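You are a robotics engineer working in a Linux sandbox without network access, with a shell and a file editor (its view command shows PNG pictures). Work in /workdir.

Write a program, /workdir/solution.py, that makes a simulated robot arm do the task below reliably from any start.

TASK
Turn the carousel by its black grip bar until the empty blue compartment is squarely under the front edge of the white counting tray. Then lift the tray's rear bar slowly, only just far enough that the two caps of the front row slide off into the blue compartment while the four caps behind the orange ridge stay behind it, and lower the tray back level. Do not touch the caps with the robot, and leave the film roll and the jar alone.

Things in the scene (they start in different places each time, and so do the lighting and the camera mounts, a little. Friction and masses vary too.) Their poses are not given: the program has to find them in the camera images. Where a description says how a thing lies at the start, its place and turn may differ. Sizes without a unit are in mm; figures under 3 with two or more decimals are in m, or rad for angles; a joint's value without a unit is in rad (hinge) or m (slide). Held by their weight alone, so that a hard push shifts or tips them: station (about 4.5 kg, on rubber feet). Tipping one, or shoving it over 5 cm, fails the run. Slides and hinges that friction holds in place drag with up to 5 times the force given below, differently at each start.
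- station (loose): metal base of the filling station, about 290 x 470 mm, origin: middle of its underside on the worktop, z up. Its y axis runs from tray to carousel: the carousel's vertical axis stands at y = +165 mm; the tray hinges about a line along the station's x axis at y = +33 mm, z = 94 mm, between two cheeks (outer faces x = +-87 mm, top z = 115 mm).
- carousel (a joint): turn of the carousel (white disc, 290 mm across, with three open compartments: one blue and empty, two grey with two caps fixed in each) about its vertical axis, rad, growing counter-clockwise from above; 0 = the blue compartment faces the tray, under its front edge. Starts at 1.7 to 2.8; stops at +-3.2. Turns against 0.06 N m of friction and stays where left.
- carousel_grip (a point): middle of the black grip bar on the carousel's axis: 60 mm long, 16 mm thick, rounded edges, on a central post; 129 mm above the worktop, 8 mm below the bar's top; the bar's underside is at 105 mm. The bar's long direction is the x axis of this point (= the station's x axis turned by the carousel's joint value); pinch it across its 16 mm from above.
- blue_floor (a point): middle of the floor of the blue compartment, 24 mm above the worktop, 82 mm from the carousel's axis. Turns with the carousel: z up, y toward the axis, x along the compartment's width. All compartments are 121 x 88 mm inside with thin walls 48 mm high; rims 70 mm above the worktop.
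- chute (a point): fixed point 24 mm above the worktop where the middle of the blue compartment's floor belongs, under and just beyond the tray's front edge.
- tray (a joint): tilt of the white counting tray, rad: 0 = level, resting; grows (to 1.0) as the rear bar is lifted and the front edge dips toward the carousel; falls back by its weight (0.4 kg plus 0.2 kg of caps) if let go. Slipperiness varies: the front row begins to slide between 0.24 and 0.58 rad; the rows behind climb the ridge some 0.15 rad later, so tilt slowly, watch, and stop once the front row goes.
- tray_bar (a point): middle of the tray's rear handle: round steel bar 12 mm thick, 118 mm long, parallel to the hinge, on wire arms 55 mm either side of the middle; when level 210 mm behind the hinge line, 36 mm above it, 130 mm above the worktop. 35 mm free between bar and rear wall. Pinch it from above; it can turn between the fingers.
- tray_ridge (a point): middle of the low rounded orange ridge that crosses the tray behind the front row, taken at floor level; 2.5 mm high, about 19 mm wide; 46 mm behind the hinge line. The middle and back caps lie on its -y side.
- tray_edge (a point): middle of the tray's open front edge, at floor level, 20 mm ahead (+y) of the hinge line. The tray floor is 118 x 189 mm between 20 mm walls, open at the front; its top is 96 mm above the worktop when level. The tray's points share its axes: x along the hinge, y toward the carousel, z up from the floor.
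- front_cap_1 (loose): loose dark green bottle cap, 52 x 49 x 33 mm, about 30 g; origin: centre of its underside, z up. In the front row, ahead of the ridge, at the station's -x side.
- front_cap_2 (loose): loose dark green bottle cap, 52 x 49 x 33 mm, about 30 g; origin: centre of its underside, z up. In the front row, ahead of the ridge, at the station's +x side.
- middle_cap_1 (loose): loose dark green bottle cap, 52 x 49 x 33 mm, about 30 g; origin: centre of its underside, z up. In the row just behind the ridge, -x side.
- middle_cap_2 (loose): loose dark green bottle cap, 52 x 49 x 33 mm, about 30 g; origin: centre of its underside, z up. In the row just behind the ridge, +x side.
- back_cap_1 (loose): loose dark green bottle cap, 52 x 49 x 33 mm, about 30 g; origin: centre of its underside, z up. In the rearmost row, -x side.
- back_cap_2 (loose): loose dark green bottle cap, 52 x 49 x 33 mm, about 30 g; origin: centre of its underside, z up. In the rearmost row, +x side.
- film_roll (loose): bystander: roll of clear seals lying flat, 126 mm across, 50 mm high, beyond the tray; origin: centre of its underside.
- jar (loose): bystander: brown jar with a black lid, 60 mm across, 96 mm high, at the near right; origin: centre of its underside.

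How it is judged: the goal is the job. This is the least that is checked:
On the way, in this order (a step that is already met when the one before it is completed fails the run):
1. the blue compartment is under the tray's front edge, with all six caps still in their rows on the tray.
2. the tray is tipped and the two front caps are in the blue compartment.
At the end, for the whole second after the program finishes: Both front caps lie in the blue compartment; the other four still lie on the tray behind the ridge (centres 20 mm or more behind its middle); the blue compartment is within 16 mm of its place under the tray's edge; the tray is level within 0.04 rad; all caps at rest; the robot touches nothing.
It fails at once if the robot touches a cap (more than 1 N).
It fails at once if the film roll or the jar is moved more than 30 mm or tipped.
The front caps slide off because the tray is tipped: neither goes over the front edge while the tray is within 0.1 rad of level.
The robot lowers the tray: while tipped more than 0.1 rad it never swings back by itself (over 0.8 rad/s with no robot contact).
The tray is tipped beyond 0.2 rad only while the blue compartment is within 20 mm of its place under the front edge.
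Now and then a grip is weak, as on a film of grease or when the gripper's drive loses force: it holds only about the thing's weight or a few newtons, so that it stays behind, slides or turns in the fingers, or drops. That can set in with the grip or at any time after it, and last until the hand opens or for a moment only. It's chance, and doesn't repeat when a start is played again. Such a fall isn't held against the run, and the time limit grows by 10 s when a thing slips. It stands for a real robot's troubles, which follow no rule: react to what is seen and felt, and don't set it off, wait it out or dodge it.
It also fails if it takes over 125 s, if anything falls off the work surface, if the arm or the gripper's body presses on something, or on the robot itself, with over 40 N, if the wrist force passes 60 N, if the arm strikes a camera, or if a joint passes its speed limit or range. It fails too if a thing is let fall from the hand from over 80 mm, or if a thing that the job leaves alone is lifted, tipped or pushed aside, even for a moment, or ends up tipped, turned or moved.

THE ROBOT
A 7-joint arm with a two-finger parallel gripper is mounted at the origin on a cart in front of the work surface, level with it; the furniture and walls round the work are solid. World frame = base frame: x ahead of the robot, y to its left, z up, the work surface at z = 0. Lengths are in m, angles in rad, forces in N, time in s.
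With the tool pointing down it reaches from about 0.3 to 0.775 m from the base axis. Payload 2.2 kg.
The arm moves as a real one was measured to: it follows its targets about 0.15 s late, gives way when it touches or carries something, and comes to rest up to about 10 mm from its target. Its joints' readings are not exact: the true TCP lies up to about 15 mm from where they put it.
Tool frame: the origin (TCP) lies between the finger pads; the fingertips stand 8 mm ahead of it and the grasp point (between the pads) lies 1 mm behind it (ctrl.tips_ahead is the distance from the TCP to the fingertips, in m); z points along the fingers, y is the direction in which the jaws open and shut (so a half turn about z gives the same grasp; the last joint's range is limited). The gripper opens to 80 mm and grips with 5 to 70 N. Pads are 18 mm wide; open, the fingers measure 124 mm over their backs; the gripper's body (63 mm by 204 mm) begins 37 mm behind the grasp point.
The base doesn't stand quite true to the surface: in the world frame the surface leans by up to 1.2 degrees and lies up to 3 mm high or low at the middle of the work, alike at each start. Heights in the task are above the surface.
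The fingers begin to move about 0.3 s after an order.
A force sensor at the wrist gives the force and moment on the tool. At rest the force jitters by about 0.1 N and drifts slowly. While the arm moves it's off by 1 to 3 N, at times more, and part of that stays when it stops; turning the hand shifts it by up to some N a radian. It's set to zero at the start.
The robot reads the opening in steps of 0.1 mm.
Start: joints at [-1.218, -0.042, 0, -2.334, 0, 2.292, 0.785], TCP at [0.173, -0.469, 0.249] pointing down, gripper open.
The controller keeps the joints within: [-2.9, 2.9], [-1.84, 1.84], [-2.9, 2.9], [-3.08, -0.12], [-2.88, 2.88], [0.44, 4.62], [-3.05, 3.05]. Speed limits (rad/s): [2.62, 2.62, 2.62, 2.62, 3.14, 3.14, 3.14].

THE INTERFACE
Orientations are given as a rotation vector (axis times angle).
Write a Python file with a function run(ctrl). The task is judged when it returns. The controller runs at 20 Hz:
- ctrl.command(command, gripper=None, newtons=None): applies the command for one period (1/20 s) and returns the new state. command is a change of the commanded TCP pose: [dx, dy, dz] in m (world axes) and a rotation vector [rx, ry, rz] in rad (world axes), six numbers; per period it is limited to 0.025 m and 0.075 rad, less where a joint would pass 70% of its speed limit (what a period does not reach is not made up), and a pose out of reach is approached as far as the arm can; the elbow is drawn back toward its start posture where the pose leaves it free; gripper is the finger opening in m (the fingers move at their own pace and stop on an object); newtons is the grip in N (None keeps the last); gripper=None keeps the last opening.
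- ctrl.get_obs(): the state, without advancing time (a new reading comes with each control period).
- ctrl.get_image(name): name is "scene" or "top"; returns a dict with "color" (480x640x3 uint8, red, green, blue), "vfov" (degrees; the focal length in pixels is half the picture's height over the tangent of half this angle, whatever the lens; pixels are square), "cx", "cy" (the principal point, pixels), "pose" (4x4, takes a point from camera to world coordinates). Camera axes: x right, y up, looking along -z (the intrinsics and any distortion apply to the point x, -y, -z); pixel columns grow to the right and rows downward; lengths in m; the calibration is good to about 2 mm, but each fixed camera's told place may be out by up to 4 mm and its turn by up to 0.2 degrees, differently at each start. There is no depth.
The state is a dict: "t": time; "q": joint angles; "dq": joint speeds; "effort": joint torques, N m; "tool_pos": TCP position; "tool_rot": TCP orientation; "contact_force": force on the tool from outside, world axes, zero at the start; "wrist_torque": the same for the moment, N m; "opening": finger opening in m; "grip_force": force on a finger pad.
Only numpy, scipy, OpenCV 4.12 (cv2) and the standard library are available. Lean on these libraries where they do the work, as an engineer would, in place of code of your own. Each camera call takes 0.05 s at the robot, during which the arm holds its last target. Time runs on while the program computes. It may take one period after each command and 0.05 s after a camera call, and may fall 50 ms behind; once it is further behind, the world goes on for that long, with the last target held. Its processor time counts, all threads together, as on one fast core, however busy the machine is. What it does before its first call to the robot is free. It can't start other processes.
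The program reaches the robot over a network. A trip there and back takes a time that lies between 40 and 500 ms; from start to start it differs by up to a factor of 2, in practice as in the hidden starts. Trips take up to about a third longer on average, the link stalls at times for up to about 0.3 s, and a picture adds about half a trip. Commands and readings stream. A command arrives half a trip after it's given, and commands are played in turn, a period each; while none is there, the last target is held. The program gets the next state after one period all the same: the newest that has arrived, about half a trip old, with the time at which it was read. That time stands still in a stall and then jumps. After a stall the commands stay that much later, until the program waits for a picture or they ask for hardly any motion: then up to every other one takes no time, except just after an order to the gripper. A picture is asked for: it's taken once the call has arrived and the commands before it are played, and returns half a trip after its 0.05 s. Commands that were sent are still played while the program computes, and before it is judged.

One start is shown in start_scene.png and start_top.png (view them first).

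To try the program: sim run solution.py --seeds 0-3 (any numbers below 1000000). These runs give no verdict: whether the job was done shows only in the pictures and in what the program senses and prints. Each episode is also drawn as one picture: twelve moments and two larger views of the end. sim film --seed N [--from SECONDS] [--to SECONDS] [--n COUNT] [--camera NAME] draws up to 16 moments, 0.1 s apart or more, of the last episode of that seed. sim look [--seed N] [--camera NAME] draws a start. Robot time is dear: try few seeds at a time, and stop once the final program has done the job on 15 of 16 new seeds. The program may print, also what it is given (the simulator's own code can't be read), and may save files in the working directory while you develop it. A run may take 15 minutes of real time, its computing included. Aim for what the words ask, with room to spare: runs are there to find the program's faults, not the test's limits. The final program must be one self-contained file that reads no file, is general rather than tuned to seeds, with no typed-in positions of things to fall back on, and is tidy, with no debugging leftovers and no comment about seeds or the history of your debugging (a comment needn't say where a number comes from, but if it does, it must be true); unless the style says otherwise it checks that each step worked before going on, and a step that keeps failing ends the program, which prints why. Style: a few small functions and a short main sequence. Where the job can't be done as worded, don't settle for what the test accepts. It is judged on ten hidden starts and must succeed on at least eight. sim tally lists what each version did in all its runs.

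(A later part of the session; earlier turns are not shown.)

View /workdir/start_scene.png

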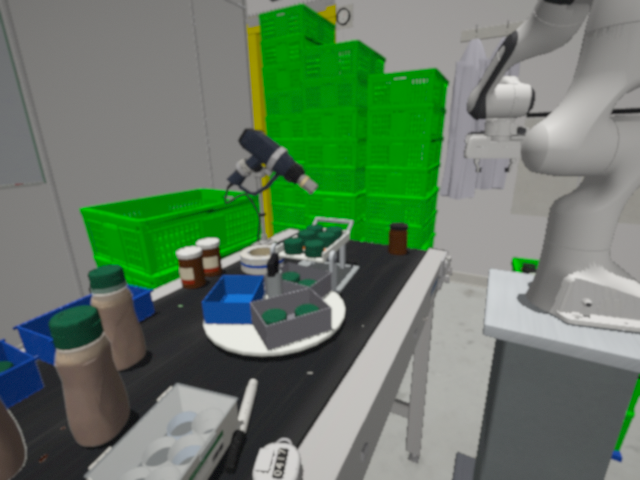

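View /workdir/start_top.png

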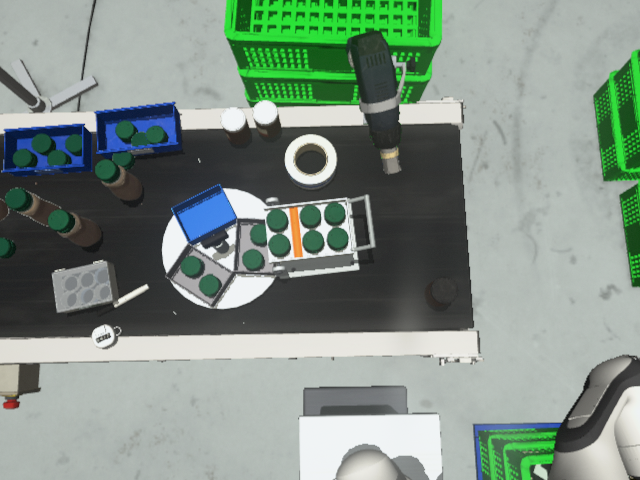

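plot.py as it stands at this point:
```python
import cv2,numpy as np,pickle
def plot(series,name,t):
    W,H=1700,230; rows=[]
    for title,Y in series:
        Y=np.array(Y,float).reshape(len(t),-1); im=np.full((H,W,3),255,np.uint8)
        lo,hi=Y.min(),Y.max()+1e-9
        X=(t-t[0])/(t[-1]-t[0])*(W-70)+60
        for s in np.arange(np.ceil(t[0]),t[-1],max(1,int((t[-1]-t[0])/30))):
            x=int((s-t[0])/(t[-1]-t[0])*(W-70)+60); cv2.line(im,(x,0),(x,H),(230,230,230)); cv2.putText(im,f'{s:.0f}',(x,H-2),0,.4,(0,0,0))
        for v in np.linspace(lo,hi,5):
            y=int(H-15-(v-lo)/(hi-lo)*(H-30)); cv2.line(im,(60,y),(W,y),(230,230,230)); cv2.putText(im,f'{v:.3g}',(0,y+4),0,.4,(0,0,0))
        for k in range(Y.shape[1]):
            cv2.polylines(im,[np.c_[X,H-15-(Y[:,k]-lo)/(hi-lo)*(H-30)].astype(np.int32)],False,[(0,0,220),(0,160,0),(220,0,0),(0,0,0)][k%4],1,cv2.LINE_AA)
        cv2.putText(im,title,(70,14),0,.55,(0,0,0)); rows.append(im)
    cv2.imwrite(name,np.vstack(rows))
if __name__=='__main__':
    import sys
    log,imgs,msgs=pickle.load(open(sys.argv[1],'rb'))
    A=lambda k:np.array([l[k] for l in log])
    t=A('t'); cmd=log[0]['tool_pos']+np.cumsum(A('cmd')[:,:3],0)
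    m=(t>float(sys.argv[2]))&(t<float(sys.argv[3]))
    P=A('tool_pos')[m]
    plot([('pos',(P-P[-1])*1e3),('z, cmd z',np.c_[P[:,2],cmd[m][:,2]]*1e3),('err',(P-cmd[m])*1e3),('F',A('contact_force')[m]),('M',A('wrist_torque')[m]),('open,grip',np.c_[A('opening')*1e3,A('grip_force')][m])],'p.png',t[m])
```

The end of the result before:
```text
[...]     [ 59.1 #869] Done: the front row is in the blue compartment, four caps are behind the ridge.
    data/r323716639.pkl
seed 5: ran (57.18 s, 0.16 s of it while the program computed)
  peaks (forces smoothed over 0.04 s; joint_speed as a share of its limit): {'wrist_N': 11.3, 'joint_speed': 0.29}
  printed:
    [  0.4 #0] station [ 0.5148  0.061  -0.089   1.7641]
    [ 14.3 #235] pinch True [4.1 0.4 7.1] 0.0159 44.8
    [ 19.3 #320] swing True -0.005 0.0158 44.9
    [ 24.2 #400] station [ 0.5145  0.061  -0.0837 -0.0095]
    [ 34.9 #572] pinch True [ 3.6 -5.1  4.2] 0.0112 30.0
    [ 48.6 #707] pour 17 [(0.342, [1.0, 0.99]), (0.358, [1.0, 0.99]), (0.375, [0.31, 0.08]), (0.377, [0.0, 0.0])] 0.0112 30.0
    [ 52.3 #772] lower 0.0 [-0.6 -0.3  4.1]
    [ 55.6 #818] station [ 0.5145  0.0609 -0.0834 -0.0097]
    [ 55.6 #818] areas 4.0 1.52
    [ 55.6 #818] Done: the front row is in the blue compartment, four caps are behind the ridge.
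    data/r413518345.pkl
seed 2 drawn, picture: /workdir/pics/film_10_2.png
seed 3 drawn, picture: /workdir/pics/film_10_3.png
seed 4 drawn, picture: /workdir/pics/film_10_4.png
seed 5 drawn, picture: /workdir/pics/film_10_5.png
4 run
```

```bash
cd /workdir; cat > ends.py <<'E'
import pickle,cv2,numpy as np,sys
R=[]
for f in sys.argv[1:]:
    log,imgs,msgs=pickle.load(open(f,'rb'))
    a,b=[imgs[i][3]['color'][115:345,130:480,::-1] for i in (0,-1)]
    R.append(cv2.resize(np.hstack([a,b,cv2.absdiff(a,b)]),None,fx=1.8,fy=1.8,interpolation=cv2.INTER_CUBIC))
cv2.imwrite('t.png',np.vstack(R))
E
python3 ends.py data/r88246214.pkl data/r517923913.pkl data/r323716639.pkl data/r413518345.pkl; python3 plot.py data/r88246214.pkl 0 70
```

View /workdir/t.png

View /workdir/p.png

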